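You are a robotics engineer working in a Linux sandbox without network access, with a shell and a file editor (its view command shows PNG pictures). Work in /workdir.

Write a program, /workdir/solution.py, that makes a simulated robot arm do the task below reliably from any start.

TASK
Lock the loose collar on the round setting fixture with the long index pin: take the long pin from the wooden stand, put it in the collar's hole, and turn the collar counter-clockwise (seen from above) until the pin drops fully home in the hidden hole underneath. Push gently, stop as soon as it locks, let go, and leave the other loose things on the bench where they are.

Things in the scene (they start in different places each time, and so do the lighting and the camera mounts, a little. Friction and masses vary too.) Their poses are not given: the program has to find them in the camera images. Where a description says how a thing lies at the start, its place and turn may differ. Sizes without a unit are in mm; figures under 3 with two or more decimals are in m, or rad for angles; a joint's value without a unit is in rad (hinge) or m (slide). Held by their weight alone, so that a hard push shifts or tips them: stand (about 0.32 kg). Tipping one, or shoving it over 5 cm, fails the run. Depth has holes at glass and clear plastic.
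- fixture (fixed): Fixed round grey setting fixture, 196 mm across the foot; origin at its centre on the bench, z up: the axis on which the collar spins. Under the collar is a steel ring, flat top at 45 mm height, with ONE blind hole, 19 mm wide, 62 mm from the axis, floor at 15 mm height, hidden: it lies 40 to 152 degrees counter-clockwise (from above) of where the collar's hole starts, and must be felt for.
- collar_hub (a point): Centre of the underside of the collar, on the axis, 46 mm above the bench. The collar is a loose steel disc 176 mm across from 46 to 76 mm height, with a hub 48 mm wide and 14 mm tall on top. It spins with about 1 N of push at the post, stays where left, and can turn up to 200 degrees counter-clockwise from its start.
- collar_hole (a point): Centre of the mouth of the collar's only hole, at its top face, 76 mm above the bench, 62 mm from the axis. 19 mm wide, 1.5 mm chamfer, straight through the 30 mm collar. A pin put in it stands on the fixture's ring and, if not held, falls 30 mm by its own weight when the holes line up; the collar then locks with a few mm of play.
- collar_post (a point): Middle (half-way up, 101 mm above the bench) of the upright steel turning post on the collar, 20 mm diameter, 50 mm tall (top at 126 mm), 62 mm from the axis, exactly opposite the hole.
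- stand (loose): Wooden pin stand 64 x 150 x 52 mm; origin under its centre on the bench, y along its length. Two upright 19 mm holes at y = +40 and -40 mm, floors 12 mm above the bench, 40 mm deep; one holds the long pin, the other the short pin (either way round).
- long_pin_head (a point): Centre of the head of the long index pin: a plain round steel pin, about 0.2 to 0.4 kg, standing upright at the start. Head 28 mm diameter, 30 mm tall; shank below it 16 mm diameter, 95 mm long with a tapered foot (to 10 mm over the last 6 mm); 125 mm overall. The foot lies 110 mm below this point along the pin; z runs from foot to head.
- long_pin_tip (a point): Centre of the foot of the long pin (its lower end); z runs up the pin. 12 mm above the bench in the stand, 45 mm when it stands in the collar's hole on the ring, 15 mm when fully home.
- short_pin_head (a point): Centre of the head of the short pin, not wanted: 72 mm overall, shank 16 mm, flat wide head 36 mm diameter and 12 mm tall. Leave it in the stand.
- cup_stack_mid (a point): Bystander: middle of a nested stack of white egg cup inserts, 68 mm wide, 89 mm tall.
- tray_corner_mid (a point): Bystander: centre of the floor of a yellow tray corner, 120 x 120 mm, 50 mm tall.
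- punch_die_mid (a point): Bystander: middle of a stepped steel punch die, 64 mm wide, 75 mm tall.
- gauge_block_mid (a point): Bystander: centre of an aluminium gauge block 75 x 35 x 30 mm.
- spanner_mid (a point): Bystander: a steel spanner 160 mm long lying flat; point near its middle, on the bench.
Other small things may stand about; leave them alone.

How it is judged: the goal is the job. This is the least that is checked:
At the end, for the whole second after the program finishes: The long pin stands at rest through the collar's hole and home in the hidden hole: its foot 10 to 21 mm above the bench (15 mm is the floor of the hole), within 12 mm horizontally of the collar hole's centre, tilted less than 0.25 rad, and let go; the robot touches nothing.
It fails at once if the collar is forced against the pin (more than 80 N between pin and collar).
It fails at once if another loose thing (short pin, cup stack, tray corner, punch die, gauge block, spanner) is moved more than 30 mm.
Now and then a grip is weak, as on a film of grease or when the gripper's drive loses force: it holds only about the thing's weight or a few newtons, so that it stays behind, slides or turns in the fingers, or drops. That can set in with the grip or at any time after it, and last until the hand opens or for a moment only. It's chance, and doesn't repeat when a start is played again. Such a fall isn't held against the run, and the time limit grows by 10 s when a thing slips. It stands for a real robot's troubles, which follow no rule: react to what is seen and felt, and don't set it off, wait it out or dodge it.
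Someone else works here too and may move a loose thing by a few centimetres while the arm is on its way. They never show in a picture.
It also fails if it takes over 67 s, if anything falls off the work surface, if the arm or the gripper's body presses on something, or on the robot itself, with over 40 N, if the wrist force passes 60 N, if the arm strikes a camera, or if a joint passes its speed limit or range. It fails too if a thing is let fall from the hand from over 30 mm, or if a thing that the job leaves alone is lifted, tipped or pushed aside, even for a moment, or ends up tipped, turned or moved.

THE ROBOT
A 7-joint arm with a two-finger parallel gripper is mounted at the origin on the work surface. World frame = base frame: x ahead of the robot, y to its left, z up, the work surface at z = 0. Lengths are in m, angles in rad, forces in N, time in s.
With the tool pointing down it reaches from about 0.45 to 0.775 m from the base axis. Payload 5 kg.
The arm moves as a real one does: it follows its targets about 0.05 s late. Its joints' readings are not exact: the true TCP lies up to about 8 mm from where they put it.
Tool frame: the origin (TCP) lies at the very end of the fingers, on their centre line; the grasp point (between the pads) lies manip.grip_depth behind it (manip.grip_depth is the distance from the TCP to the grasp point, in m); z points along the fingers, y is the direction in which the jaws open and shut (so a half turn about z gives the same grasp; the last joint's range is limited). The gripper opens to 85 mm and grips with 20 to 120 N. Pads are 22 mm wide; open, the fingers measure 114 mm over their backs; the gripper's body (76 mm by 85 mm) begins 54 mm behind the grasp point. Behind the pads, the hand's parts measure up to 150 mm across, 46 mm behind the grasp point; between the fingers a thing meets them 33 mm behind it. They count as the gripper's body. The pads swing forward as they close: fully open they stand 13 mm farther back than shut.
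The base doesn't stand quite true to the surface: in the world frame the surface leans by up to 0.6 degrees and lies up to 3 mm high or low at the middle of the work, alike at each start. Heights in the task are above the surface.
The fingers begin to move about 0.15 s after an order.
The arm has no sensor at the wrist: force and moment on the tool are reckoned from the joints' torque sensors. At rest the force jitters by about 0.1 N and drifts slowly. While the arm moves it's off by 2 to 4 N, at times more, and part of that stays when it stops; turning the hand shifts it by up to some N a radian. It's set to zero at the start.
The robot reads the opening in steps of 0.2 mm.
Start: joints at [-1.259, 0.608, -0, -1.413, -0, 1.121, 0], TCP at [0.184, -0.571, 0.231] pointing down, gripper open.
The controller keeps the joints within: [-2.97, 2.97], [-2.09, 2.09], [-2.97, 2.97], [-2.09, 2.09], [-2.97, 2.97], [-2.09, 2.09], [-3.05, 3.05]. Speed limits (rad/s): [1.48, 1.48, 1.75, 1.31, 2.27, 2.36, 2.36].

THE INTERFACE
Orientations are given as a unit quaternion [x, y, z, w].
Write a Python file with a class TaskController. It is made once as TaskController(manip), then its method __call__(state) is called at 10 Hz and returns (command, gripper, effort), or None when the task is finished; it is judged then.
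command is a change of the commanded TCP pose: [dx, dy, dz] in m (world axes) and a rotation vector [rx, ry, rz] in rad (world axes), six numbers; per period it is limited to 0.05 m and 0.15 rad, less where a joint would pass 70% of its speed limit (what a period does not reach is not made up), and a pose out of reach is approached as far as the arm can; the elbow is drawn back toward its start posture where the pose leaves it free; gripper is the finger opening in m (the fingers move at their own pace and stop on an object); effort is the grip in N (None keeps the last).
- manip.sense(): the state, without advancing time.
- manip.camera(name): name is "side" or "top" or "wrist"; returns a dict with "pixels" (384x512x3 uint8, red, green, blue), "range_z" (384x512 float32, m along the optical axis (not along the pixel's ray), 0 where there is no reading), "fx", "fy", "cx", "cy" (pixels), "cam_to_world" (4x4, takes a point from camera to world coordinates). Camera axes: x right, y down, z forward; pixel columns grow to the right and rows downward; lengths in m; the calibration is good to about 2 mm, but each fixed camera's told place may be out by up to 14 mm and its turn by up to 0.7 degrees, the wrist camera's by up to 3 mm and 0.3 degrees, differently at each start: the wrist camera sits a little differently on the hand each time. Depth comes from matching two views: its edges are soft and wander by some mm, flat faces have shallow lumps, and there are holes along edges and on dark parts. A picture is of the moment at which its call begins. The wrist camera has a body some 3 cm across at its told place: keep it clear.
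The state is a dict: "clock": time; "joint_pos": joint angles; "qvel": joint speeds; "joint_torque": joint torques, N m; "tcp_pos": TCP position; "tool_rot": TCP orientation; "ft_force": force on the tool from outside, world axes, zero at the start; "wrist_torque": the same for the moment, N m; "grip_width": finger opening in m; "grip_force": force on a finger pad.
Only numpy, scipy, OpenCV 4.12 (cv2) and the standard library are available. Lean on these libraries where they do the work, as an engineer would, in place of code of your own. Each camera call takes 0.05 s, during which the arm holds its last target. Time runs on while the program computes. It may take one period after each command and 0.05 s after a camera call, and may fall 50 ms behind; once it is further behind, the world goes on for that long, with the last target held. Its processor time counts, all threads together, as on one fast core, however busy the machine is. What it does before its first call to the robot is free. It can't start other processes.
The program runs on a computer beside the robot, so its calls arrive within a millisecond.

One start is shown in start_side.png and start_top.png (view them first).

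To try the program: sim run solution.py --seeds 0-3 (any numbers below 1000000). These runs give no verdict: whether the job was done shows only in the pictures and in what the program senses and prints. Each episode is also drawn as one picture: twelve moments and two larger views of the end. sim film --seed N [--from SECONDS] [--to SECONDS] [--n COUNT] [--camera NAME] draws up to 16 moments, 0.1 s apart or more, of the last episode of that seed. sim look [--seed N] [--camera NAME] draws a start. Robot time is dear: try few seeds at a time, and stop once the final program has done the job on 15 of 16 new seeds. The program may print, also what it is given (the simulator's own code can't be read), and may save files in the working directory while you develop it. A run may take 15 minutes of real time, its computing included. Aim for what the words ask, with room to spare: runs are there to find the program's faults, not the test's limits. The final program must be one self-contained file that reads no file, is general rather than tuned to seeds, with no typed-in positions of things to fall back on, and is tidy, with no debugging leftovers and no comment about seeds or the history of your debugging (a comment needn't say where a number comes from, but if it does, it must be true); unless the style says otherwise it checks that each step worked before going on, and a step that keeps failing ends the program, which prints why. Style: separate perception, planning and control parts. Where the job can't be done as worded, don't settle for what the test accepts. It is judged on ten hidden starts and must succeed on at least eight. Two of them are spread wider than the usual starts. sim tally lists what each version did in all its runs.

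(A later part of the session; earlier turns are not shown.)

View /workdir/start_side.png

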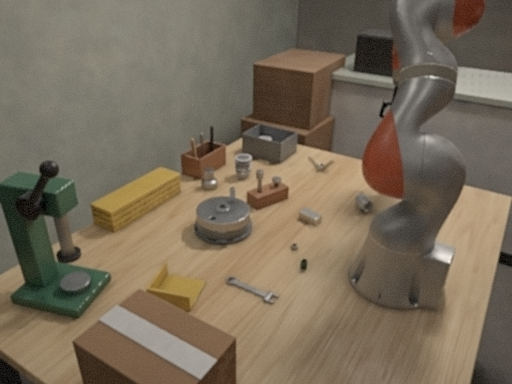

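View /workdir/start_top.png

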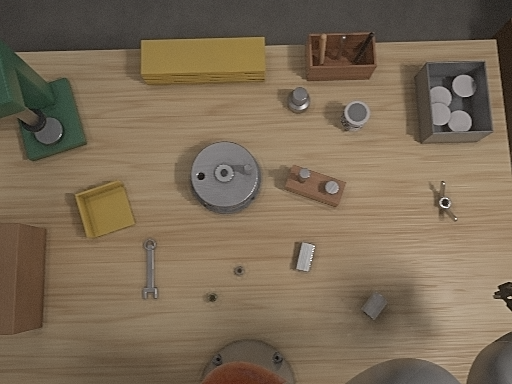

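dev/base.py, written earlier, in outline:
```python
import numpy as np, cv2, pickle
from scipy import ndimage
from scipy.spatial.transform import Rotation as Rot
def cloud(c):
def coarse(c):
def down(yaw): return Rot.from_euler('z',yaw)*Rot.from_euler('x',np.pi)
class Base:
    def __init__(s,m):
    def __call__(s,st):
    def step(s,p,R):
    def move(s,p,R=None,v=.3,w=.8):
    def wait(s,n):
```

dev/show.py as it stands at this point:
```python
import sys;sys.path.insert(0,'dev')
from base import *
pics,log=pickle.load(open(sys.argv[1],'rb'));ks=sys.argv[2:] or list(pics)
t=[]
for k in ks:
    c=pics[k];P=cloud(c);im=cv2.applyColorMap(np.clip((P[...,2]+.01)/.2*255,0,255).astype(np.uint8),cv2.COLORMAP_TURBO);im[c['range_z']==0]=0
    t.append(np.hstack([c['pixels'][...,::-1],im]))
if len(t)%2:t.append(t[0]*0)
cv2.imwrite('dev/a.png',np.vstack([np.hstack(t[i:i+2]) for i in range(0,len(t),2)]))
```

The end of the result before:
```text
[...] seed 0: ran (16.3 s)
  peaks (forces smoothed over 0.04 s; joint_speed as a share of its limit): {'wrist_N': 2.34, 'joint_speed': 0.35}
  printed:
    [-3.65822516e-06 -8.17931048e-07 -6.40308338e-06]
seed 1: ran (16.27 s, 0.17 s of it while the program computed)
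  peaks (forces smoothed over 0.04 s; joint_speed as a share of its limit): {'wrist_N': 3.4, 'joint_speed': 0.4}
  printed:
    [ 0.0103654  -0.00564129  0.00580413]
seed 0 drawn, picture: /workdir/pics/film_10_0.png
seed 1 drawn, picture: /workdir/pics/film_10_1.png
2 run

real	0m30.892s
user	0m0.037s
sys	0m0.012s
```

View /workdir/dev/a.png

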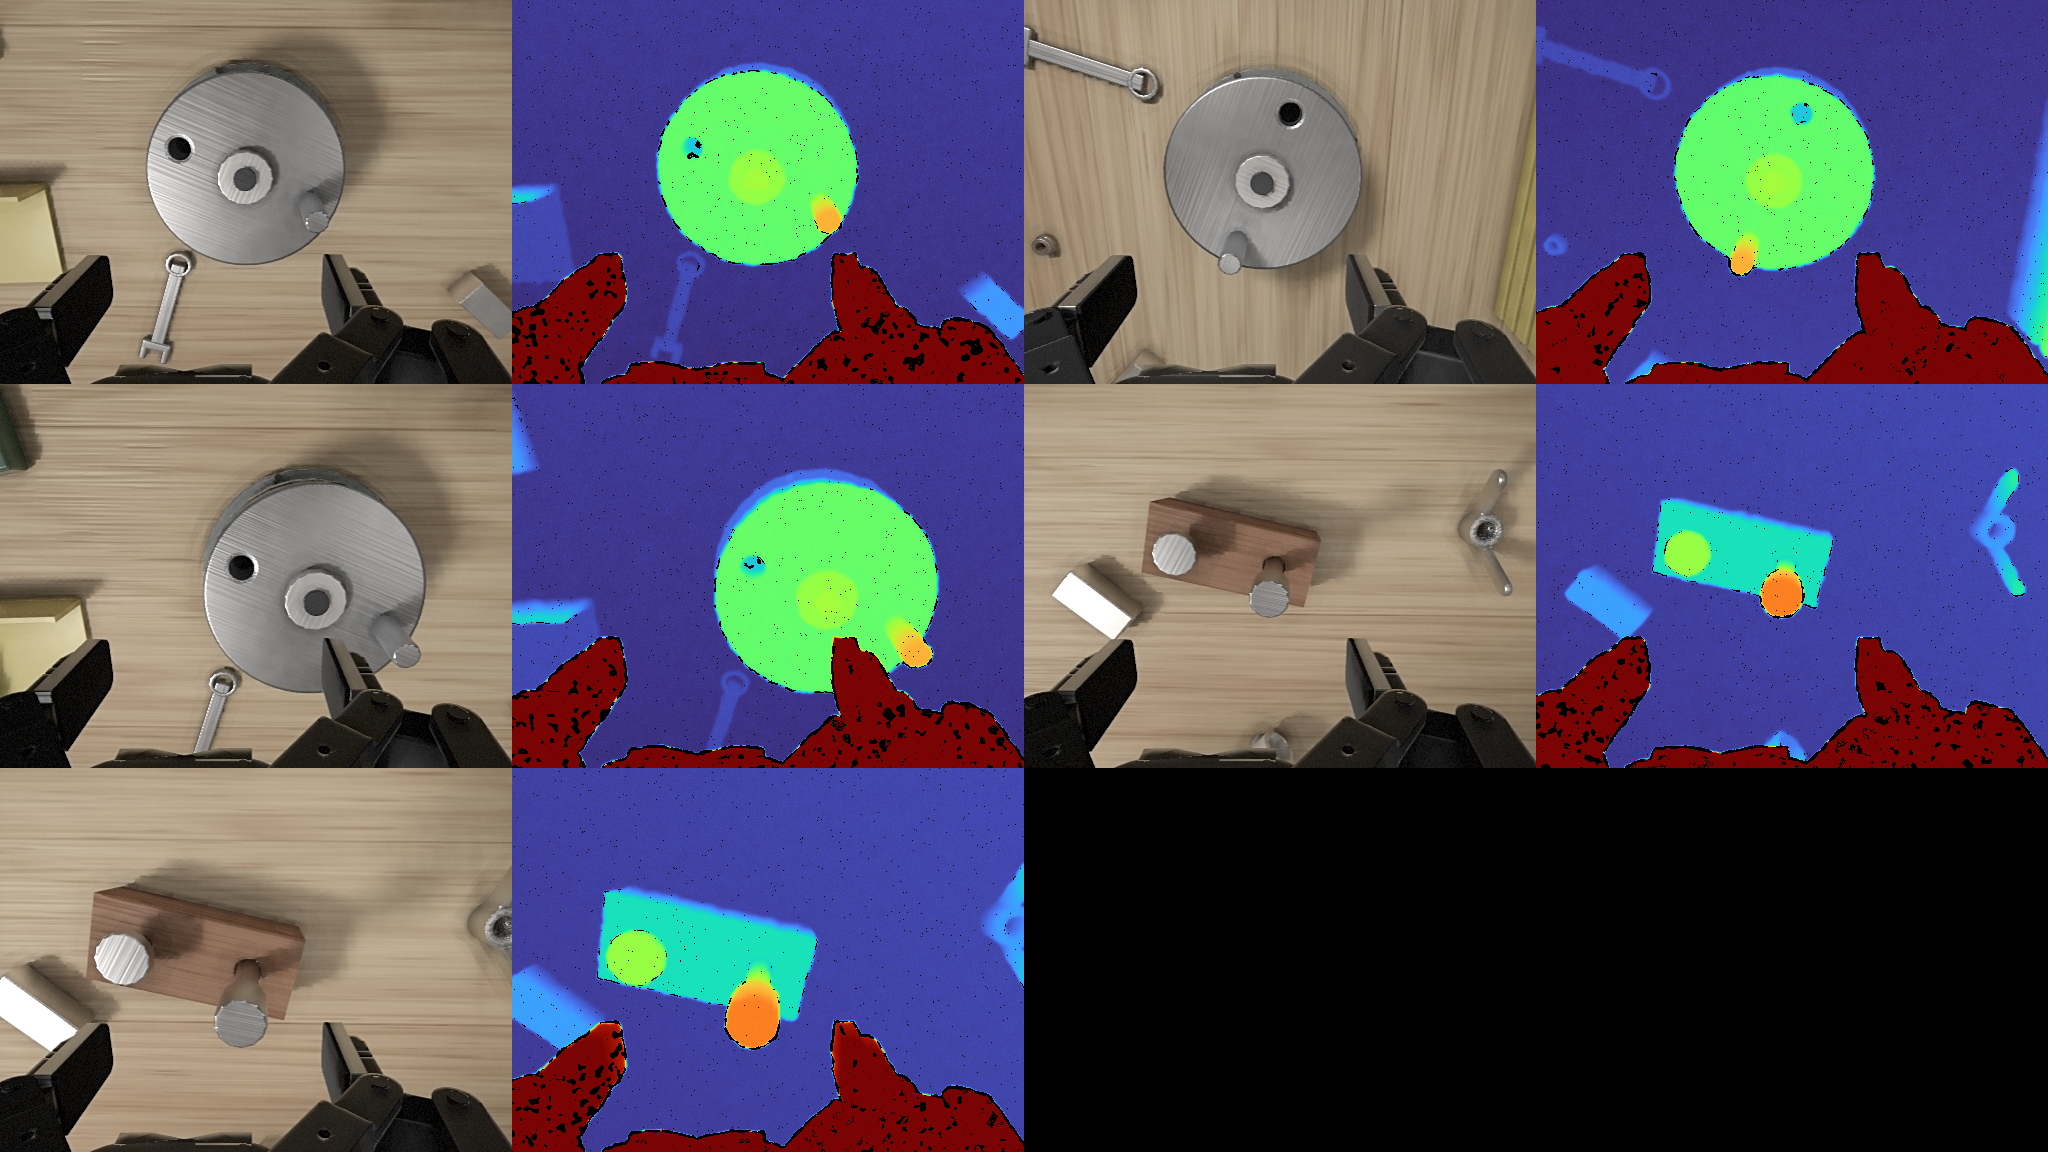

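```bash
cd /workdir; cat > dev/t2.py <<'E'
import sys;sys.path.insert(0,'dev')
from base import *
np.set_printoptions(precision=1,suppress=True,linewidth=200)
def proj(c,P):
    T=c['cam_to_world'];Q=(P-T[:3,3])@T[:3,:3]
    return (Q[...,0]/Q[...,2]*c['fx']+c['cx']).astype(np.float32),(Q[...,1]/Q[...,2]*c['fy']+c['cy']).astype(np.float32)
def circ(c,xy,z,r,s=.006):
    g=.00025 if r<.05 else .0005;n=int((r+s+.003)/g);a=np.arange(-n,n+1)*g
    X,Y=np.meshgrid(xy[0]+a,xy[1]+a,indexing='ij');u,v=proj(c,np.stack([X,Y,X*0+z],-1))
    I=cv2.remap(c['pixels'].astype(np.float32),u,v,cv2.INTER_LINEAR)
    gx=cv2.Sobel(I,-1,0,1);gy=cv2.Sobel(I,-1,1,0)
    th=np.linspace(0,2*np.pi,72,endpoint=False);m=int(s/g);S=0
    for t in th:
        G=np.sqrt(np.linalg.norm(gx*np.cos(t)+gy*np.sin(t),axis=-1));i=n+int(round(r*np.cos(t)/g));j=n+int(round(r*np.sin(t)/g))
        S=S+G[i-m:i+m+1,j-m:j+m+1]
    i=np.array(np.unravel_index(S.argmax(),S.shape));return xy+(i-m)*g,S.max()/72
for f in (0,1):
  pics,log=pickle.load(open(f'dev/p1_{f}.pkl','rb'))
  for k,c in pics.items():
    P=cloud(c)[c['range_z']>0];st=c['st'];R=Rot.from_quat(st['tool_rot'])
    print(k,'tcp',st['tcp_pos']*1e3,'cam in tool',R.inv().apply(c['cam_to_world'][:3,3]-st['tcp_pos'])*1e3,(R.inv()*Rot.from_matrix(c['cam_to_world'][:3,:3])).as_euler('xyz',degrees=True),'F',st['ft_force'])
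    Q=P[abs(P[:,2])<.008];w=np.linalg.lstsq(np.c_[Q[:,:2]-st['tcp_pos'][:2],np.ones(len(Q))],Q[:,2],rcond=None)[0];print('  bench',w*1e3)
    if k[0]!='p':
        Q=P[(abs(P[:,2]-.076-w[2])<.005)&(np.hypot(*(P[:,:2]-st['tcp_pos'][:2]).T)<.16)];z=np.median(Q[:,2]);fc=(Q[:,:2].min(0)+Q[:,:2].max(0))/2
        Q=P[(abs(P[:,2]-z-.014)<.003)&(np.hypot(*(P[:,:2]-np.median(Q[:,:2],0)).T)<.04)];fc=Q[:,:2].mean(0);print('  hub',fc*1e3)
        fc,s=circ(c,fc,z,.0875);hub=circ(c,fc,z+.014,.024)[0]
        Q=P[(abs(P[:,2]-z-.05)<.002)&(np.hypot(*(P[:,:2]-fc).T)<.08)];po=Q[:,:2].mean(0);po2=circ(c,po,z+.05,.01,.003)[0]
        h=circ(c,2*fc-po,z,.0105);h2=circ(c,2*fc-po,z-.0015,.0095)
        print('  z',round(z*1e3,1),'c',fc*1e3,hub*1e3,'post',po*1e3,po2*1e3,'hole',h[0]*1e3,h2[0]*1e3,(2*fc-po)*1e3,np.linalg.norm(h2[0]-fc))
    else:
        Q=P[(abs(P[:,2]-.137-w[2])<.005)&(np.hypot(*(P[:,:2]-st['tcp_pos'][:2]).T)<.03)];z=np.median(Q[:,2]);Q=Q[abs(Q[:,2]-z)<.0015]
        print('  z',round(z*1e3,1),Q[:,:2].mean(0)*1e3,circ(c,Q[:,:2].mean(0),z,.014,.003)[0]*1e3)
  if f==1:
    for l in log[::2]: print(round(l['clock'],2),l['cp']*1e3,(l['tcp_pos']-l['cp'])*1e3,l['ft_force'],np.degrees(l['joint_pos']))
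E
python3 dev/t2.py
```

```text
f0 tcp [564. 114. 240.] cam in tool [  69.    19.7 -142.2] [-16.2  -0.1  90. ] F [-6.  -2.  -0.8]
  bench [4.4 0.1 0.6]
  hub [560.1 109.3]
  z 76.4 c [558.6 107.8] [561.8 108.5] post [535.8  52.1] [536.3  51.3] hole [583.4 166. ] [582.9 165.8] [581.4 163.5] 0.06286053136407586
f90 tcp [564. 114. 240.] cam in tool [  69.    19.7 -142.2] [-16.2  -0.1  90. ] F [ -3.2 -10.2  -1.3]
  bench [ 1.4 -7.7  0.4]
  hub [562.9 105.5]
  z 76.3 c [562.4 105. ] [562.6 105.5] post [539.1  50.2] [539.1  49.4] hole [587.4 162.8] [587.9 162.3] [585.6 159.8] 0.06273581008558073
h tcp [584.8 170.  200. ] cam in tool [  69.    19.7 -142.2] [-16.2  -0.1  90. ] F [-6.5 -2.5  0.4]
  bench [4.8 0.7 0.8]
  hub [560.7 109.1]
  z 76.6 c [558.7 108.1] [562.5 109.4] post [535.9  53.7] [535.7  52.7] hole [583.5 166.3] [582.7 165.8] [581.5 162.5] 0.062462290853223884
p tcp [ 445.7 -343.8  220. ] cam in tool [  69.    19.7 -142.2] [-16.2  -0.1  90. ] F [-6.9 -1.1  0.2]
  bench [ 4.8 -6.3  3.4]
  z 140.3 [ 435.8 -352.9] [ 435.1 -352.7]
p2 tcp [ 445.7 -343.8  160. ] cam in tool [  69.    19.7 -142.2] [-16.2  -0.1  90. ] F [-6.2 -2.4 -0.3]
  bench [ 4.3 -6.4  3.4]
  z 140.4 [ 435.5 -352.9] [ 435.2 -352.9]
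f0 tcp [458.4 224.4 245.8] cam in tool [  69.    19.7 -142.2] [-16.2  -0.1  90. ] F [ 1.5  4.  -0.4]
  bench [ 5.3 -0.6 -0.4]
  hub [462.4 208.3]
  z 75.1 c [461.4 207.3] [464.4 208.1] post [493.5 156.1] [494.5 156.1] hole [430.5 261.8] [429.8 261.8] [429.3 258.5] 0.06298598693785865
f90 tcp [458.4 224.4 245.8] cam in tool [  69.    19.7 -142.2] [-16.2  -0.1  90. ] F [-2.3  6.3  0.8]
  bench [ 4.4 -5.6 -0.6]
  hub [463.  203.3]
  z 75.1 c [462.5 202.8] [464.7 206.8] post [494.1 152.4] [494.1 151.1] hole [431.6 256.9] [431.3 256.4] [430.8 253.2] 0.062040960841332905
h tcp [423.9 277.7 205.8] cam in tool [  69.    19.7 -142.2] [-16.2  -0.1  90. ] F [ 1.6  3.5 -0.2]
  bench [ 7.1  0.4 -0.2]
  hub [462.  209.6]
  z 75.3 c [461.5 208.1] [464.  209.6] post [493.  157.3] [491.3 154.6] hole [430.2 262.3] [429.7 261.8] [430.  258.8] 0.06243686819181174
p tcp [ 402.4 -151.6  225.8] cam in tool [  69.    19.7 -142.2] [-16.2  -0.1  90. ] F [ 2.   5.7 -1.3]
  bench [ 5.4 -5.5  1.6]
  z 138.4 [ 399.4 -166. ] [ 396.4 -166.7]
p2 tcp [ 402.4 -151.5  165.8] cam in tool [  69.    19.7 -142.2] [-16.2  -0.1  90. ] F [1.5 4.9 0.6]
  bench [ 5.3 -6.   1.5]
  z 138.4 [ 399.3 -166.2] [ 399.8 -166.4]
0.0 [ 184.1 -571.1  231.3] [0. 0. 0.] [0. 0. 0.] [-72.1  34.8   0.  -81.    0.   64.2  -0. ]
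0.38 [ 185.7 -566.   231.4] [-0.6 -1.6 -0.1] [ 0.2  0.4 -1.1] [-72.   34.5   0.1 -81.6  -0.1  64.   -0.1]
0.57 [ 190.5 -551.6  231.5] [-1.2 -3.6 -0.1] [ 1.1  0.  -0.3] [-71.4  33.2   0.4 -83.7  -0.3  63.1  -0.3]
0.78 [ 198.  -528.6  231.8] [-1.7 -5.3 -0.1] [ 0.5  0.8 -0.4] [-70.5  31.    1.  -87.2  -0.6  61.8  -0.6]
0.97 [ 208.1 -498.2  232.1] [-2.2 -6.8 -0.1] [0.9 0.8 0.8] [-69.1  28.2   1.7 -91.6  -0.9  60.2  -0.9]
1.18 [ 220.2 -461.2  232.5] [-2.6 -8.2 -0.1] [0.6 1.6 0.1] [-67.2  24.9   2.7 -96.7  -1.3  58.5  -1.1]
1.38 [ 234.3 -418.7  233. ] [-2.9 -9.3 -0.1] [ 1.1  0.4 -0.1] [ -64.8   21.2    4.  -102.    -1.7   56.8   -0.9]
1.57 [ 249.8 -371.6  233.5] [ -3.2 -10.2  -0.1] [ 1.1  1.1 -0.2] [ -61.8   17.5    5.6 -107.3   -2.    55.3   -0.3]
1.77 [ 266.5 -320.9  234. ] [ -3.3 -10.9  -0.1] [ 1.2  1.5 -0. ] [ -58.2   13.8    7.5 -112.2   -2.2   54.1    1. ]
1.98 [ 284.1 -267.5  234.6] [ -3.5 -11.3  -0.1] [1.7 1.3 0.1] [ -54.    10.4   10.1 -116.5   -2.3   53.3    3.2]
2.17 [ 302.2 -212.4  235.2] [ -2.9 -12.2   0.3] [ 1.8  1.7 -0.6] [ -49.2    7.8   13.2 -119.5   -2.2   53.     6.2]
2.38 [ 320.6 -156.6  235.8] [  4.8 -16.7   4.8] [2.1 2.9 0.3] [ -44.2    6.8   17.2 -119.8   -2.5   53.9   10.3]
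2.58 [ 338.9 -101.   236.4] [  8.1 -17.8   6.5] [ 1.4  3.2 -0.3] [ -38.6    6.6   20.9 -119.8   -2.8   54.4   14.8]
2.77 [356.9 -46.6 237. ] [  6.9 -17.1   5.7] [ 1.2  2.6 -0.2] [ -31.9    7.2   23.5 -119.4   -3.4   54.6   19.3]
2.98 [374.1   5.6 237.6] [  7.  -16.6   5.7] [ 2.3  2.8 -0.4] [ -25.2    8.9   25.5 -117.6   -4.5   55.    23.9]
3.17 [390.2  54.6 238.1] [  7.2 -15.9   5.7] [2.3 2.9 1. ] [ -18.6   11.3   26.8 -114.9   -6.    55.7   27.9]
3.38 [405.   99.6 238.6] [  7.5 -14.9   5.7] [ 2.3  3.2 -0.2] [ -12.7   14.3   27.9 -111.5   -7.7   56.6   31.3]
3.58 [418.2 139.4 239. ] [  7.8 -13.8   5.8] [2.7 4.6 0.7] [  -7.3   17.3   28.  -107.8   -9.3   57.6   33.6]
3.77 [429.3 173.2 239.4] [  8.2 -12.4   5.8] [ 1.8  3.8 -0.6] [  -2.3   20.    27.4 -104.2  -10.3   58.8   34.9]
3.98 [438.1 200.  239.7] [  8.7 -10.8   5.8] [ 1.   3.9 -0.5] [   1.9   22.2   26.3 -101.   -11.    59.8   35.3]
4.17 [444.3 218.8 239.9] [ 9.2 -9.1  5.8] [1.8 4.4 0.2] [  5.2  23.8  25.1 -98.5 -11.1  60.6  35.3]
4.38 [447.6 228.7 240. ] [ 9.8 -7.1  5.8] [ 1.   4.5 -0.7] [  7.6  24.7  23.7 -97.  -10.8  61.1  34.9]
4.58 [448. 230. 240.] [10.4 -5.6  5.8] [ 1.9  3.9 -0.8] [  9.   24.8  22.2 -96.7 -10.2  61.1  34.3]
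4.78 [448. 230. 240.] [10.4 -5.6  5.8] [ 1.3  4.  -0.3] [ 10.1  24.6  20.7 -96.7  -9.4  61.   33.7]
5.03 [448. 230. 240.] [10.4 -5.6  5.8] [ 1.8  4.3 -0.1] [ 11.   24.4  19.5 -96.7  -8.9  60.9  32.5]
5.22 [448. 230. 240.] [10.4 -5.6  5.8] [1.9 5.5 0.1] [ 11.6  24.4  18.7 -96.6  -8.5  60.9  29.4]
5.42 [448. 230. 240.] [10.4 -5.6  5.8] [ 0.9  4.4 -0.1] [ 11.9  24.3  18.3 -96.6  -8.4  60.9  24.7]
5.62 [448. 230. 240.] [10.4 -5.6  5.8] [0.  5.  0.1] [ 12.   24.3  18.3 -96.6  -8.4  60.9  18.6]
5.83 [448. 230. 240.] [10.4 -5.6  5.8] [ 0.9  5.5 -0.5] [ 11.9  24.3  18.4 -96.6  -8.6  61.   11.4]
6.03 [448. 230. 240.] [10.4 -5.6  5.8] [ 1.4  5.3 -0.1] [ 11.7  24.4  18.8 -96.6  -8.8  61.    3.4]
6.22 [448. 230. 240.] [10.4 -5.6  5.8] [-0.1  6.7 -0.3] [ 11.5  24.4  19.2 -96.7  -9.1  61.   -5.1]
6.42 [448. 230. 240.] [10.4 -5.6  5.8] [-0.1  7.5 -0.5] [ 11.2  24.4  19.6 -96.7  -9.4  61.  -13.8]
6.62 [448. 230. 240.] [10.4 -5.6  5.8] [-0.4  6.3  1.1] [ 10.9  24.4  20.  -96.7  -9.7  60.9 -22.5]
6.83 [448. 230. 240.] [10.4 -5.6  5.8] [-2.   7.7 -0.2] [ 10.7  24.4  20.3 -96.8  -9.9  60.9 -30.7]
7.03 [448. 230. 240.] [10.4 -5.6  5.8] [-1.6  6.4 -0.1] [ 10.7  24.4  20.4 -96.8 -10.   60.8 -38.4]
7.22 [448. 230. 240.] [10.4 -5.7  5.8] [-2.1  6.1 -0.1] [ 10.7  24.4  20.3 -96.9 -10.   60.8 -45.1]
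7.42 [448. 230. 240.] [10.4 -5.6  5.8] [-3.7  6.4 -0.2] [ 11.   24.3  19.9 -96.9  -9.8  60.7 -50.5]
7.62 [448. 230. 240.] [10.4 -5.6  5.8] [-2.   6.4 -0.7] [ 11.5  24.2  19.3 -97.   -9.5  60.6 -54.3]
7.83 [448. 230. 240.] [10.4 -5.6  5.8] [-2.6  6.6  0.9] [ 12.3  24.1  18.3 -97.   -9.   60.5 -56.3]
8.03 [448. 230. 240.] [10.4 -5.6  5.8] [-2.4  6.2  0.4] [ 13.2  24.   17.  -97.   -8.4  60.5 -56.9]
8.28 [447.9 230.2 239.9] [10.4 -5.7  5.9] [-3.3  6.   0.4] [ 14.1  23.9  15.8 -97.   -7.9  60.4 -57.2]
8.47 [447.  231.5 238.9] [10.6 -6.   6.1] [-2.8  6.8  0.7] [ 15.4  23.8  14.4 -97.   -7.2  60.2 -55.8]
8.68 [445.4 234.  237. ] [10.7 -6.2  6.2] [-2.6  5.8  0.2] [ 16.9  23.8  12.8 -97.2  -6.5  60.  -52.4]
8.88 [443.2 237.4 234.5] [10.9 -6.4  6.4] [-2.4  6.7  0.1] [ 18.8  23.8  10.9 -97.3  -5.6  59.6 -47.2]
9.07 [440.5 241.5 231.4] [11.  -6.6  6.5] [-1.7  5.6 -0.6] [ 20.8  23.9   9.  -97.6  -4.7  59.2 -40.7]
9.28 [437.5 246.3 227.8] [11.  -6.7  6.6] [-1.9  7.5 -1.1] [ 22.9  24.    6.9 -97.8  -3.7  58.8 -33. ]
9.47 [434.2 251.4 224. ] [11.1 -6.7  6.6] [-0.5  6.5  0.1] [ 25.1  24.2   4.9 -98.1  -2.7  58.3 -24.7]
9.68 [430.7 256.7 220. ] [11.1 -6.8  6.6] [ 0.3  7.1 -0.7] [ 27.3  24.5   3.  -98.3  -1.7  57.8 -15.9]
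9.88 [427.3 262.  216. ] [11.1 -6.7  6.6] [-0.8  6.8 -0.5] [ 29.4  24.7   1.2 -98.6  -0.8  57.2  -7.1]
10.07 [424.  267.1 212.2] [11.  -6.7  6.6] [1.2 5.5 0.4] [ 31.3  25.   -0.5 -98.8   0.2  56.7   1.6]
10.28 [420.9 271.8 208.6] [11.  -6.6  6.5] [1.2 5.1 0.3] [ 33.   25.3  -1.9 -99.    1.   56.3   9.6]
10.47 [418.2 276.  205.5] [10.9 -6.5  6.4] [1.9 6.  0.1] [ 34.5  25.5  -3.1 -99.2   1.7  55.8  16.9]
10.68 [416.  279.4 203. ] [10.8 -6.3  6.3] [ 1.4  4.5 -0.1] [ 35.6  25.7  -4.  -99.4   2.3  55.5  22.9]
10.88 [414.4 281.9 201.1] [10.7 -6.1  6.1] [ 2.7  4.7 -0.2] [ 36.4  25.9  -4.6 -99.5   2.7  55.2  27.4]
11.07 [413.6 283.2 200.1] [10.5 -5.8  6. ] [2.3 5.  0.1] [ 36.7  26.   -4.8 -99.6   2.8  55.   30.2]
11.28 [413.5 283.4 200. ] [10.4 -5.6  5.8] [ 1.4  3.5 -0.2] [ 36.6  26.   -4.5 -99.6   2.7  55.   31. ]
11.47 [413.5 283.4 200. ] [10.4 -5.6  5.8] [ 1.6  3.3 -0.1] [ 36.4  26.   -4.2 -99.6   2.5  55.   31.1]
11.72 [413.  273.4 200.5] [10.5 -2.4  5.6] [ 2.3  5.3 -0.6] [  35.6   25.5   -4.  -100.3    2.4   54.8   30.6]
11.93 [411.6 246.  201.7] [10.7  1.1  5.5] [2.  4.4 0.2] [  33.5   23.9   -4.2 -102.5    2.3   54.1   28.3]
12.12 [409.6 205.  203.7] [10.9  3.6  5.4] [ 1.8  5.1 -0.3] [  30.1   21.5   -4.7 -105.8    2.4   53.2   24.3]
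12.32 [407.  154.4 206. ] [11.1  5.4  5.3] [1.9 4.5 0. ] [  25.7   18.9   -5.8 -109.3    2.5   52.5   18.6]
12.53 [404.2  97.9 208.6] [11.2  6.4  5.3] [ 2.2  5.2 -0.1] [  20.4   16.5   -7.4 -112.2    2.7   52.    11.6]
12.72 [401.3  39.5 211.4] [11.2  6.6  5.3] [1.9 4.9 0.8] [  14.8   14.8   -9.6 -114.1    3.1   51.8    3.6]
12.93 [398.5 -16.9 214. ] [11.2  6.   5.3] [1.5 5.4 0.2] [   9.1   14.   -12.  -114.8    3.5   52.    -4.8]
13.12 [395.9 -67.5 216.3] [11.   4.5  5.3] [2.1 4.4 0. ] [   3.5   14.1  -13.9 -114.4    4.    52.5  -12.5]
13.32 [ 393.9 -108.5  218.3] [10.9  2.3  5.5] [ 2.9  4.8 -0.7] [  -1.5   14.8  -15.  -113.2    4.5   53.1  -18.7]
13.53 [ 392.5 -135.9  219.5] [10.7 -0.8  5.6] [ 2.6  4.5 -0.8] [  -5.3   15.5  -15.3 -112.     4.7   53.6  -23. ]
13.72 [ 392.  -145.9  220. ] [10.4 -4.7  5.8] [ 1.2  5.8 -1. ] [  -6.9   15.9  -15.6 -111.4    4.9   53.8  -24.9]
13.93 [ 392.  -145.9  220. ] [10.4 -5.6  5.8] [ 2.   5.6 -1.8] [  -7.3   16.   -15.3 -111.3    4.8   53.8  -25. ]
14.18 [ 392.  -145.9  213.8] [10.5 -5.7  8.6] [2.1 4.9 0.3] [  -7.8   16.2  -14.8 -111.5    4.8   53.3  -24.9]
14.38 [ 392.  -145.9  181.1] [10.6 -5.7 13.4] [ 1.6  4.1 -0.6] [  -8.6   18.9  -14.  -113.     5.6   49.2  -25.5]
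14.57 [ 392.  -145.9  160. ] [10.2 -5.6  8.2] [ 2.2  4.7 -0. ] [  -9.5   21.5  -13.1 -114.2    6.3   45.4  -26.1]
14.78 [ 392.  -145.9  160. ] [10.3 -5.7  5.8] [1.6 4.8 0.4] [  -9.7   21.8  -12.8 -114.3    6.3   45.   -26.1]
```

```bash
cd /workdir; cat dev/base.py - > dev/p2.py <<'E'
def fixt(c,xy):
    P=cloud(c)[c['range_z']>0];d=np.hypot(*(P[:,:2]-xy).T);z=np.median(P[(d<.07)&(d>.04),2])
    fc=P[(abs(P[:,2]-z-.014)<.003)&(d<.04)][:,:2].mean(0)
    po=P[(abs(P[:,2]-z-.05)<.002)&(np.hypot(*(P[:,:2]-fc).T)<.08)][:,:2].mean(0)
    return fc,po,z
class TaskController(Base):
    name='p2'
    def go(s,p,R=None,**k):
        yield from s.move(p,R,**k);yield from s.wait(2)
        s.p=s.st['tcp_pos'].copy();s.R=Rot.from_quat(s.st['tool_rot'])
        if np.linalg.norm(s.p-p)>.0005: yield from s.move(p,R);yield from s.wait(2)
    def run(s):
        fc,post,pin,_,_=coarse(s.m.camera('top'))
        yield from s.go([*fc,.24],down(np.pi/2),v=.45,w=1.3);s.snap('f90')
        yield from s.go([*fc,.24],down(0),w=1.3);s.snap('f0')
        a,pa,z=fixt(s.pics['f0'],fc);b,_,_=fixt(s.pics['f90'],fc)
        e=np.linalg.solve(np.eye(2)-[[0,-1],[1,0]],a-b);fc=a-e;post=pa-e;u=(fc-post)/np.linalg.norm(fc-post);hole=fc+.062*u;print(e,fc,hole,z)
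        yield from s.go([*pin,.19]);s.snap('p')
        c=s.pics['p'];P=cloud(c)[c['range_z']>0];Q=P[(abs(P[:,2]-.137)<.01)&(np.hypot(*(P[:,:2]-pin).T)<.035)];zp=np.median(Q[:,2]);pin=Q[abs(Q[:,2]-zp)<.0015][:,:2].mean(0)-e
        yield from s.go([*pin,.16]);yield from s.go([*pin,zp-.035],v=.1);s.snap('g0')
        s.w=0;s.e=50;yield from s.wait(12);s.snap('g1')
        yield from s.go([*pin,.235],v=.12);s.snap('lift')
        yield from s.go([*hole,.235]);s.snap('over')
        yield from s.go([*hole,z+.09+.012]);s.snap('over2')
        f0=s.st['ft_force'].copy();t0=len(s.log)
        while s.p[2]>z+.05 and np.linalg.norm(s.st['ft_force']-f0)<8: yield s.step(s.p-[0,0,.001],s.R)
        yield from s.wait(3)
        for l in s.log[t0::1]: print(np.round((l['tcp_pos'][2]-z)*1e3,2),np.round((l['cp'][2]-z)*1e3,2),np.round(l['ft_force']-f0,1),l['grip_force'])
        s.snap('in');s.w=.085;yield from s.wait(8)
        yield from s.go([*hole,.22]);s.snap('rel')
        th=np.arctan2(*(post-fc)[::-1]);s.w=.028
        yield from s.go([*post,.2],down(th),w=1.2);s.snap('post')
        yield from s.go([*post,z+.028],v=.08);s.snap('post2');s.snap('side0','side');s.snap('top0','top')
        t0=len(s.log)
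        for i in range(140):
            th+=.0015/.062;yield s.step(np.r_[fc+.062*np.array([np.cos(th),np.sin(th)]),s.p[2]],down(th))
            t=np.array([-np.sin(th),np.cos(th),0]);base=np.median([l['ft_force'] for l in s.log[-10:]],0)
            if i>5 and -(s.st['ft_force']-base)@t>6:break
        yield from s.wait(4);s.snap('side1','side');s.snap('top1','top')
        for l in s.log[t0:]: print(np.round(Rot.from_quat(l['tool_rot']).inv().apply(l['ft_force']),1),np.round((l['tcp_pos']-l['cp'])*1e3,2),round(l['grip_force'],2),l['grip_width'])
        s.w=.05;yield from s.wait(4);yield from s.go(s.p+[0,0,.1]);yield from s.go([*fc,.24]);s.snap('end')
E
sim run dev/p2.py --seeds 0; python3 dev/show.py dev/p2_0.pkl g0 g1 lift over over2 rel post2 end
```

View /workdir/dev/a.png

```text
seed 0: ran (45.86 s, 0.06 s of it while the program computed)
  peaks (forces smoothed over 0.04 s; joint_speed as a share of its limit): {'wrist_N': 3.96, 'joint_speed': 0.46}
  printed:
    [-0.03238739  0.00575548] [0.56809447 0.12218538] [0.52038158 0.1617768 ] 0.26200624899413344
    101.46 101.04 [-0.8 -1.1  0.2] 0.0
    100.43 100.04 [-0.5 -0.6 -0.3] 0.0
    99.43 99.04 [-0.7 -0.5 -0.8] 0.0
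    98.43 98.04 [-1.1  1.4  0.8] 0.0
    97.42 97.04 [-0.4  1.7  0.7] 0.0
    96.42 96.04 [0.6 0.7 1.5] 0.0
    95.43 95.04 [1.2 0.9 2.2] 0.0
    94.42 94.04 [1.  0.8 1.3] 0.0
    93.43 93.04 [-0.5  0.1  0.9] 0.0
    92.42 92.04 [ 0.1 -0.7  0.7] 0.0
    91.42 91.04 [ 0.2 -0.3  2.1] 0.0
    90.42 90.04 [0.4 0.6 2.1] 0.0
    89.42 89.04 [-0.1  1.   1.2] 0.0
    88.42 88.04 [-0.7  0.5  0.6] 0.0
    87.42 87.04 [ 0.4 -0.   1.1] 0.0
    86.42 86.04 [ 1.2 -0.4  0.8] 0.0
    85.42 85.04 [ 1.5 -0.3  1. ] 0.0
    84.43 84.04 [0.9 0.6 1.1] 0.0
    83.42 83.04 [0.6 1.4 1.4] 0.0
    82.42 82.04 [-0.8  0.2  0.3] 0.0
    81.42 81.04 [0.3 0.5 1.1] 0.0
    80.42 80.04 [0.9 1.4 1.6] 0.0
    79.42 79.04 [0.5 1.6 2.5] 0.0
    78.43 78.04 [0.2 1.  1.9] 0.0
    77.42 77.04 [-0.1  0.5  1.4] 0.0
    76.43 76.04 [-0.3  0.6  1.7] 0.0
    75.43 75.04 [0.1 1.4 1.8] 0.0
    74.43 74.04 [0.4 1.2 1.7] 0.0
    73.42 73.04 [0.1 0.6 0.8] 0.0
    72.43 72.04 [-0.  -0.3  1.3] 0.0
    71.42 71.04 [0.9 0.1 0.8] 0.0
    70.43 70.04 [1.4 0.  0.9] 0.0
    69.42 69.04 [1.3 0.5 0.8] 0.0
    68.43 68.04 [0.3 0.9 2.2] 0.0
    67.42 67.04 [0.1 0.2 2. ] 0.0
    66.42 66.04 [-0.1  1.   0.8] 0.0
    65.42 65.04 [-0.4  0.4  1.3] 0.0
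    64.43 64.04 [0.2 0.5 1.6] 0.0
    63.42 63.04 [0.1 0.6 2.3] 0.0
    62.42 62.04 [-0.2  0.8  2.3] 0.0
    61.42 61.04 [-0.   1.9  0.9] 0.0
    60.43 60.04 [0.5 1.4 0.6] 0.0
    59.42 59.04 [0.4 1.  0.5] 0.0
    58.43 58.04 [0.8 2.1 0.9] 0.0
    57.43 57.04 [0.8 1.1 1.7] 0.0
    56.42 56.04 [-0.1  0.9  1.3] 0.0
    55.42 55.04 [-0.4  1.1  2. ] 0.0
    54.42 54.04 [0.2 0.8 1.2] 0.0
    53.42 53.04 [-0.5  0.9  0.9] 0.0
    52.43 52.04 [0.3 1.1 1.5] 0.0
    51.42 51.04 [0.6 1.2 1.7] 0.0
    50.43 50.04 [0.4 0.4 0.8] 0.0
    49.42 49.04 [0.2 0.1 0.8] 0.0
    48.97 49.04 [0.7 0.3 0.2] 0.0
    49.0 49.04 [0.7 0.6 0.5] 0.0
    49.0 49.04 [0.6 0.6 0.6] 0.0
    [-4.4  3.4 -0.9] [-5.06  3.67  0.13] 0.0 0.028055
    [-2.   3.8  0.2] [-0.21 -0.88 -0.08] 0.0 0.028055
    [-3.1  1.8  0.9] [-0.35 -0.57 -0.05] 0.0 0.028055
    [-3.1  2.1  1.3] [-0.36 -0.52 -0.02] 0.0 0.028055
    [-3.2  2.2  0.7] [-0.35 -0.53 -0.01] 0.0 0.028055
    [-2.4  2.   0.4] [-0.34 -0.53 -0.01] 0.0 0.028055
    [-3.6  1.8  1.6] [-0.32 -0.54 -0.01] 0.0 0.028055
    [-3.3  3.5  0.7] [-0.31 -0.55 -0.01] 0.0 0.028055
    [-2.7  1.  -0.2] [-0.3  -0.56 -0.01] 0.0 0.028055
    [-4.   2.4 -0.4] [-0.28 -0.57 -0.01] 0.0 0.028055
    [-4.3  2.2  1. ] [-0.27 -0.57 -0.01] 0.0 0.028055
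    [-3.6  3.2  0.4] [-0.26 -0.58 -0.01] 0.0 0.028055
    [-4.   2.8  1.3] [-0.24 -0.58 -0.01] 0.0 0.028055
    [-4.   3.7  0.9] [-0.23 -0.59 -0.01] 0.0 0.028055
    [-3.9  3.2  0.9] [-0.22 -0.59 -0.01] 0.0 0.028055
    [-4.7  2.8 -0.7] [-0.2  -0.6  -0.01] 0.0 0.028055
    [-4.4  3.   0.8] [-0.19 -0.6  -0.01] 0.0 0.028055
    [-6.   2.2  0.4] [-0.17 -0.61 -0.01] 0.0 0.028055
    [-4.2  3.   1.4] [-0.16 -0.61 -0.01] 0.0 0.028055
    [-5.3  2.3  0.2] [-0.14 -0.6  -0.01] 0.0 0.028055
    [-4.7  2.7  0.3] [-0.13 -0.59 -0.01] 0.0 0.028055
    [-5.2  2.5 -0.1] [-0.11 -0.62 -0.01] 0.0 0.028055
    [-4.6  3.6  0.6] [-0.09 -0.63 -0.01] 0.0 0.028055
    [-5.1  2.2  0. ] [-0.08 -0.62 -0.01] 0.0 0.028055
    [-6.   2.8  0.1] [-0.07 -0.63 -0.01] 0.0 0.028055
    [-4.6  2.5  1.4] [-0.05 -0.63 -0.01] 0.0 0.028055
    [-5.6  2.4  0.6] [-0.04 -0.63 -0.  ] 0.0 0.028055
    [-5.9  2.9  0.4] [-0.02 -0.63 -0.01] 0.0 0.028055
    [-6.5  2.6  0.4] [-0.   -0.63 -0.01] 0.0 0.028055
    [-7.2  2.1 -0.4] [ 0.01 -0.63 -0.01] 0.0 0.028055
    [-6.   2.8  0.2] [ 0.02 -0.63 -0.01] 0.0 0.028055
    [-6.7  2.3  0.5] [ 0.04 -0.63 -0.01] 0.0 0.028055
    [-6.7  2.7  0.8] [ 0.06 -0.63 -0.01] 0.0 0.028055
    [-5.5  2.9 -0.3] [ 0.07 -0.62 -0.01] 0.0 0.028055
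    [-5.6  2.2  0.8] [ 0.09 -0.62 -0.01] 0.0 0.028055
    [-6.9  2.5 -0.2] [ 0.1  -0.62 -0.01] 0.0 0.028055
    [-7.2  2.4  0.3] [ 0.12 -0.62 -0.01] 0.0 0.028055
    [-8.   2.5  0.3] [ 0.13 -0.61 -0.01] 0.0 0.028055
    [-7.2  2.3 -0. ] [ 0.15 -0.61 -0.01] 0.0 0.028055
    [-7.8  2.   0. ] [ 0.17 -0.61 -0.01] 0.0 0.028055
    [-6.3  2.5  0.2] [ 0.18 -0.6  -0.01] 0.0 0.028055
    [-7.7  1.9  0. ] [ 0.19 -0.6  -0.01] 0.0 0.028055
    [-8.2  1.6  0.1] [ 0.2  -0.6  -0.01] 0.0 0.028055
    [-8.2  2.   0.3] [ 0.22 -0.59 -0.01] 0.0 0.028055
    [-7.6  2.   0.3] [ 0.23 -0.58 -0.01] 0.0 0.028055
    [-8.2  0.5 -0. ] [ 0.25 -0.58 -0.01] 0.0 0.028055
    [-8.2  1.6  1.7] [ 0.26 -0.57 -0.01] 0.0 0.028055
    [-7.6  2.1  0.5] [ 0.27 -0.57 -0.01] 0.0 0.028055
    [-8.3  2.3 -0.5] [ 0.29 -0.56 -0.01] 0.0 0.028055
    [-8.4  1.4 -1. ] [ 0.3  -0.55 -0.01] 0.0 0.028055
    [-9.1  0.1  0.4] [ 0.31 -0.54 -0.01] 0.0 0.028055
    [-8.6  1.7  0.5] [ 0.33 -0.54 -0.01] 0.0 0.028055
    [-8.4  0.8 -0.4] [ 0.34 -0.52 -0.01] 0.0 0.028055
    [-8.1  1.1  0.8] [ 0.35 -0.52 -0.01] 0.0 0.028055
    [-8.3  0.8  0.6] [ 0.37 -0.51 -0.01] 0.0 0.028055
    [-8.1  1.1  0.7] [ 0.38 -0.5  -0.01] 0.0 0.028055
    [-8.5  0.2  0.8] [ 0.39 -0.49 -0.01] 0.0 0.028055
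    [-8.9  0.7  1.5] [ 0.4  -0.48 -0.01] 0.0 0.028055
    [-8.4  0.3  0.9] [ 0.41 -0.47 -0.01] 0.0 0.028055
    [-8.8  0.2  0.9] [ 0.42 -0.46 -0.01] 0.0 0.028055
    [-9.8  0.5 -0.5] [ 0.43 -0.45 -0.01] 0.0 0.028055
    [-9.7  0.1  0.8] [ 0.45 -0.44 -0.01] 0.0 0.028055
    [-8.5 -0.1  0.7] [ 0.46 -0.43 -0.01] 0.0 0.028055
    [-8.4  0.1  0.1] [ 0.47 -0.42 -0.  ] 0.0 0.028055
    [-9.3  0.4 -0.2] [ 0.48 -0.4  -0.01] 0.0 0.028055
    [-8.8  1.7  0.5] [ 0.49 -0.4  -0.01] 0.0 0.028055
    [-10.2  -0.9  -0. ] [ 0.5  -0.38 -0.01] 0.0 0.028055
    [-10.2  -0.7  -0.7] [ 0.51 -0.37 -0.01] 0.0 0.028055
    [-8.6 -0.5 -0.7] [ 0.51 -0.36 -0.01] 0.0 0.028055
    [-9.8 -0.2  0.4] [ 0.52 -0.34 -0.01] 0.0 0.028055
    [-9.4 -0.7  0.7] [ 0.53 -0.33 -0.01] 0.0 0.028055
    [-8.9 -0.6  0.9] [ 0.54 -0.32 -0.01] 0.0 0.028055
    [-9.3 -0.6  0.5] [ 0.55 -0.31 -0.01] 0.0 0.028055
    [-9.8 -1.1  1.5] [ 0.55 -0.29 -0.01] 0.0 0.028055
    [-10.   -1.2  -0.1] [ 0.56 -0.28 -0.01] 0.0 0.028055
    [-9.3 -0.6  0.2] [ 0.57 -0.26 -0.01] 0.0 0.028055
    [-9.1 -2.1  0.7] [ 0.57 -0.25 -0.01] 0.0 0.028055
    [-9.8 -2.1 -0. ] [ 0.58 -0.23 -0.01] 0.0 0.028055
    [-9.4 -1.   1.3] [ 0.59 -0.22 -0.01] 0.0 0.028055
    [-10.4  -1.9   0.6] [ 0.59 -0.21 -0.01] 0.0 0.028055
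    [-9.8 -3.3  0.2] [ 0.6  -0.19 -0.01] 0.0 0.028055
    [-8.6 -2.  -0.3] [ 0.6  -0.18 -0.01] 0.0 0.028055
    [-9.6 -1.8  0.1] [ 0.61 -0.16 -0.01] 0.0 0.028055
    [-9.2 -1.9  0.3] [ 0.61 -0.15 -0.01] 0.0 0.028055
    [-9.6 -2.8  0.4] [ 0.61 -0.13 -0.01] 0.0 0.028055
    [-10.2  -3.8   0.6] [ 0.61 -0.12 -0.01] 0.0 0.028055
    [-9.3 -3.2  0.5] [ 0.62 -0.1  -0.01] 0.0 0.028055
    [-9.5 -2.3 -0.3] [ 0.62 -0.09 -0.01] 0.0 0.028055
    [-9.8 -4.1  0.8] [ 0.62 -0.08 -0.01] 0.0 0.028055
    [-10.1  -3.4   1.1] [ 0.62 -0.06 -0.01] 0.0 0.028055
    [-9.  -3.  -0.5] [ 0.62 -0.04 -0.01] 0.0 0.028055
    [-9.1 -3.4  0.2] [ 0.62 -0.03 -0.01] 0.0 0.028055
    [-10.3  -3.4   0.9] [ 0.63 -0.01 -0.01] 0.0 0.028055
    [-9.5 -3.9 -0.4] [ 0.63  0.   -0.01] 0.0 0.028055
    [-10.   -3.4   0.2] [ 0.63  0.02 -0.01] 0.0 0.028055
    [-9.8 -3.4  0.2] [ 0.63  0.03 -0.01] 0.0 0.028055
    [-9.5 -3.1 -0.5] [ 0.62  0.05 -0.01] 0.0 0.028055
    [-9.4 -4.   0.5] [ 0.62  0.07 -0.01] 0.0 0.028055
    [-9.  -5.  -0.6] [ 0.62  0.08 -0.01] 0.0 0.028055
    [-9.6 -3.7 -0.5] [ 0.62  0.09 -0.01] 0.0 0.028055
    [-9.2 -4.2  0.2] [ 0.62  0.11 -0.01] 0.0 0.028055
    [-8.  -4.2  1. ] [ 0.62  0.11 -0.01] 0.0 0.028055
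    [-8.8 -4.6  0.4] [ 0.62  0.12 -0.01] 0.0 0.028055
    [-10.3  -4.3   0.2] [ 0.61  0.15 -0.01] 0.0 0.028055
    [-10.   -4.3   0.7] [ 0.6   0.17 -0.01] 0.0 0.028055
    [-8.5 -4.4 -0.7] [ 0.6   0.18 -0.01] 0.0 0.028055
    [-9.  -5.1  1.4] [ 0.6   0.2  -0.01] 0.0 0.028055
    [-8.7 -5.   0.7] [ 0.59  0.21 -0.  ] 0.0 0.028055
    [-7.6 -4.8  1.1] [ 0.58  0.23 -0.01] 0.0 0.028055
    [-9.3 -4.5  0.7] [ 0.58  0.24 -0.01] 0.0 0.028055
    [-8.9 -5.4  0.8] [ 0.58  0.25 -0.  ] 0.0 0.028055
    [-7.6 -4.3  0. ] [ 0.57  0.27 -0.01] 0.0 0.028055
    [-7.6 -5.9 -0.3] [ 0.56  0.28 -0.01] 0.0 0.028055
    [-7.7 -4.9  0.6] [ 0.55  0.29 -0.01] 0.0 0.028055
    [-8.7 -6.4  0.1] [ 0.55  0.31 -0.01] 0.0 0.028055
    [-6.6 -5.6  1. ] [ 0.54  0.32 -0.  ] 0.0 0.028055
    [-8.6 -6.5 -0. ] [ 0.53  0.34 -0.01] 0.0 0.028055
    [-7.5 -5.6  0.5] [ 0.52  0.35 -0.01] 0.0 0.028055
    [-7.3 -6.5 -0.1] [ 0.51  0.36 -0.01] 0.0 0.028055
    [-7.6 -6.1 -0.1] [ 0.5   0.37 -0.01] 0.0 0.028055
    [-6.5 -5.8  0.3] [ 0.5   0.38 -0.01] 0.0 0.028055
    [-7.2 -5.9  1.1] [ 0.49  0.4  -0.  ] 0.0 0.028055
    [-7.  -6.3  1.1] [ 0.48  0.41 -0.01] 0.0 0.028055
    [-7.3 -6.2  0.4] [ 0.47  0.42 -0.01] 0.0 0.028055
    [-7.7 -7.5  0.4] [ 0.46  0.43 -0.01] 0.0 0.028055
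    [-7.  -5.9  0. ] [ 0.45  0.44 -0.01] 0.0 0.028055
    [-6.3 -6.5 -0.2] [ 0.44  0.45 -0.01] 0.0 0.028055
    [-7.  -5.4  0.7] [ 0.42  0.46 -0.01] 0.0 0.028055
    [-5.5 -6.4 -1.1] [ 0.41  0.47 -0.01] 0.0 0.028055
    [-5.8 -6.7  0.7] [ 0.4   0.48 -0.01] 0.0 0.028055
    [-5.4 -6.4  0.2] [ 0.39  0.49 -0.  ] 0.0 0.028055
    [-6.  -7.1  0.1] [ 0.38  0.5  -0.01] 0.0 0.028055
    [-6.2 -6.9  0.8] [ 0.37  0.51 -0.01] 0.0 0.028055
    [-6.8 -6.8  0.7] [ 0.35  0.51 -0.01] 0.0 0.028055
    [-6.1 -7.2  0.2] [ 0.34  0.52 -0.01] 0.0 0.028055
    [-6.3 -5.4  1.6] [ 0.33  0.53 -0.01] 0.0 0.028055
    [-6.3 -6.3  0.2] [ 0.32  0.54 -0.01] 0.0 0.028055
    [-4.7 -6.1  0. ] [ 0.3   0.55 -0.01] 0.0 0.028055
    [-4.9 -6.7  1.2] [ 0.29  0.56 -0.01] 0.0 0.028055
    [-5.5 -7.1  0.1] [ 0.28  0.57 -0.01] 0.0 0.028055
    [-5.6 -7.5  0.6] [-0.02 -0.03  0.  ] 0.0 0.028055
    [-5.9 -7.5  0.4] [-0.   -0.01 -0.  ] 0.0 0.028055
    [-5.8 -7.4  0.6] [-0.  0. -0.] 0.0 0.028055
    [-5.8 -7.4  0.5] [-0.    0.   -0.01] 0.0 0.028055
seed 0 drawn, picture: /workdir/pics/film_11_0.png
1 run
```

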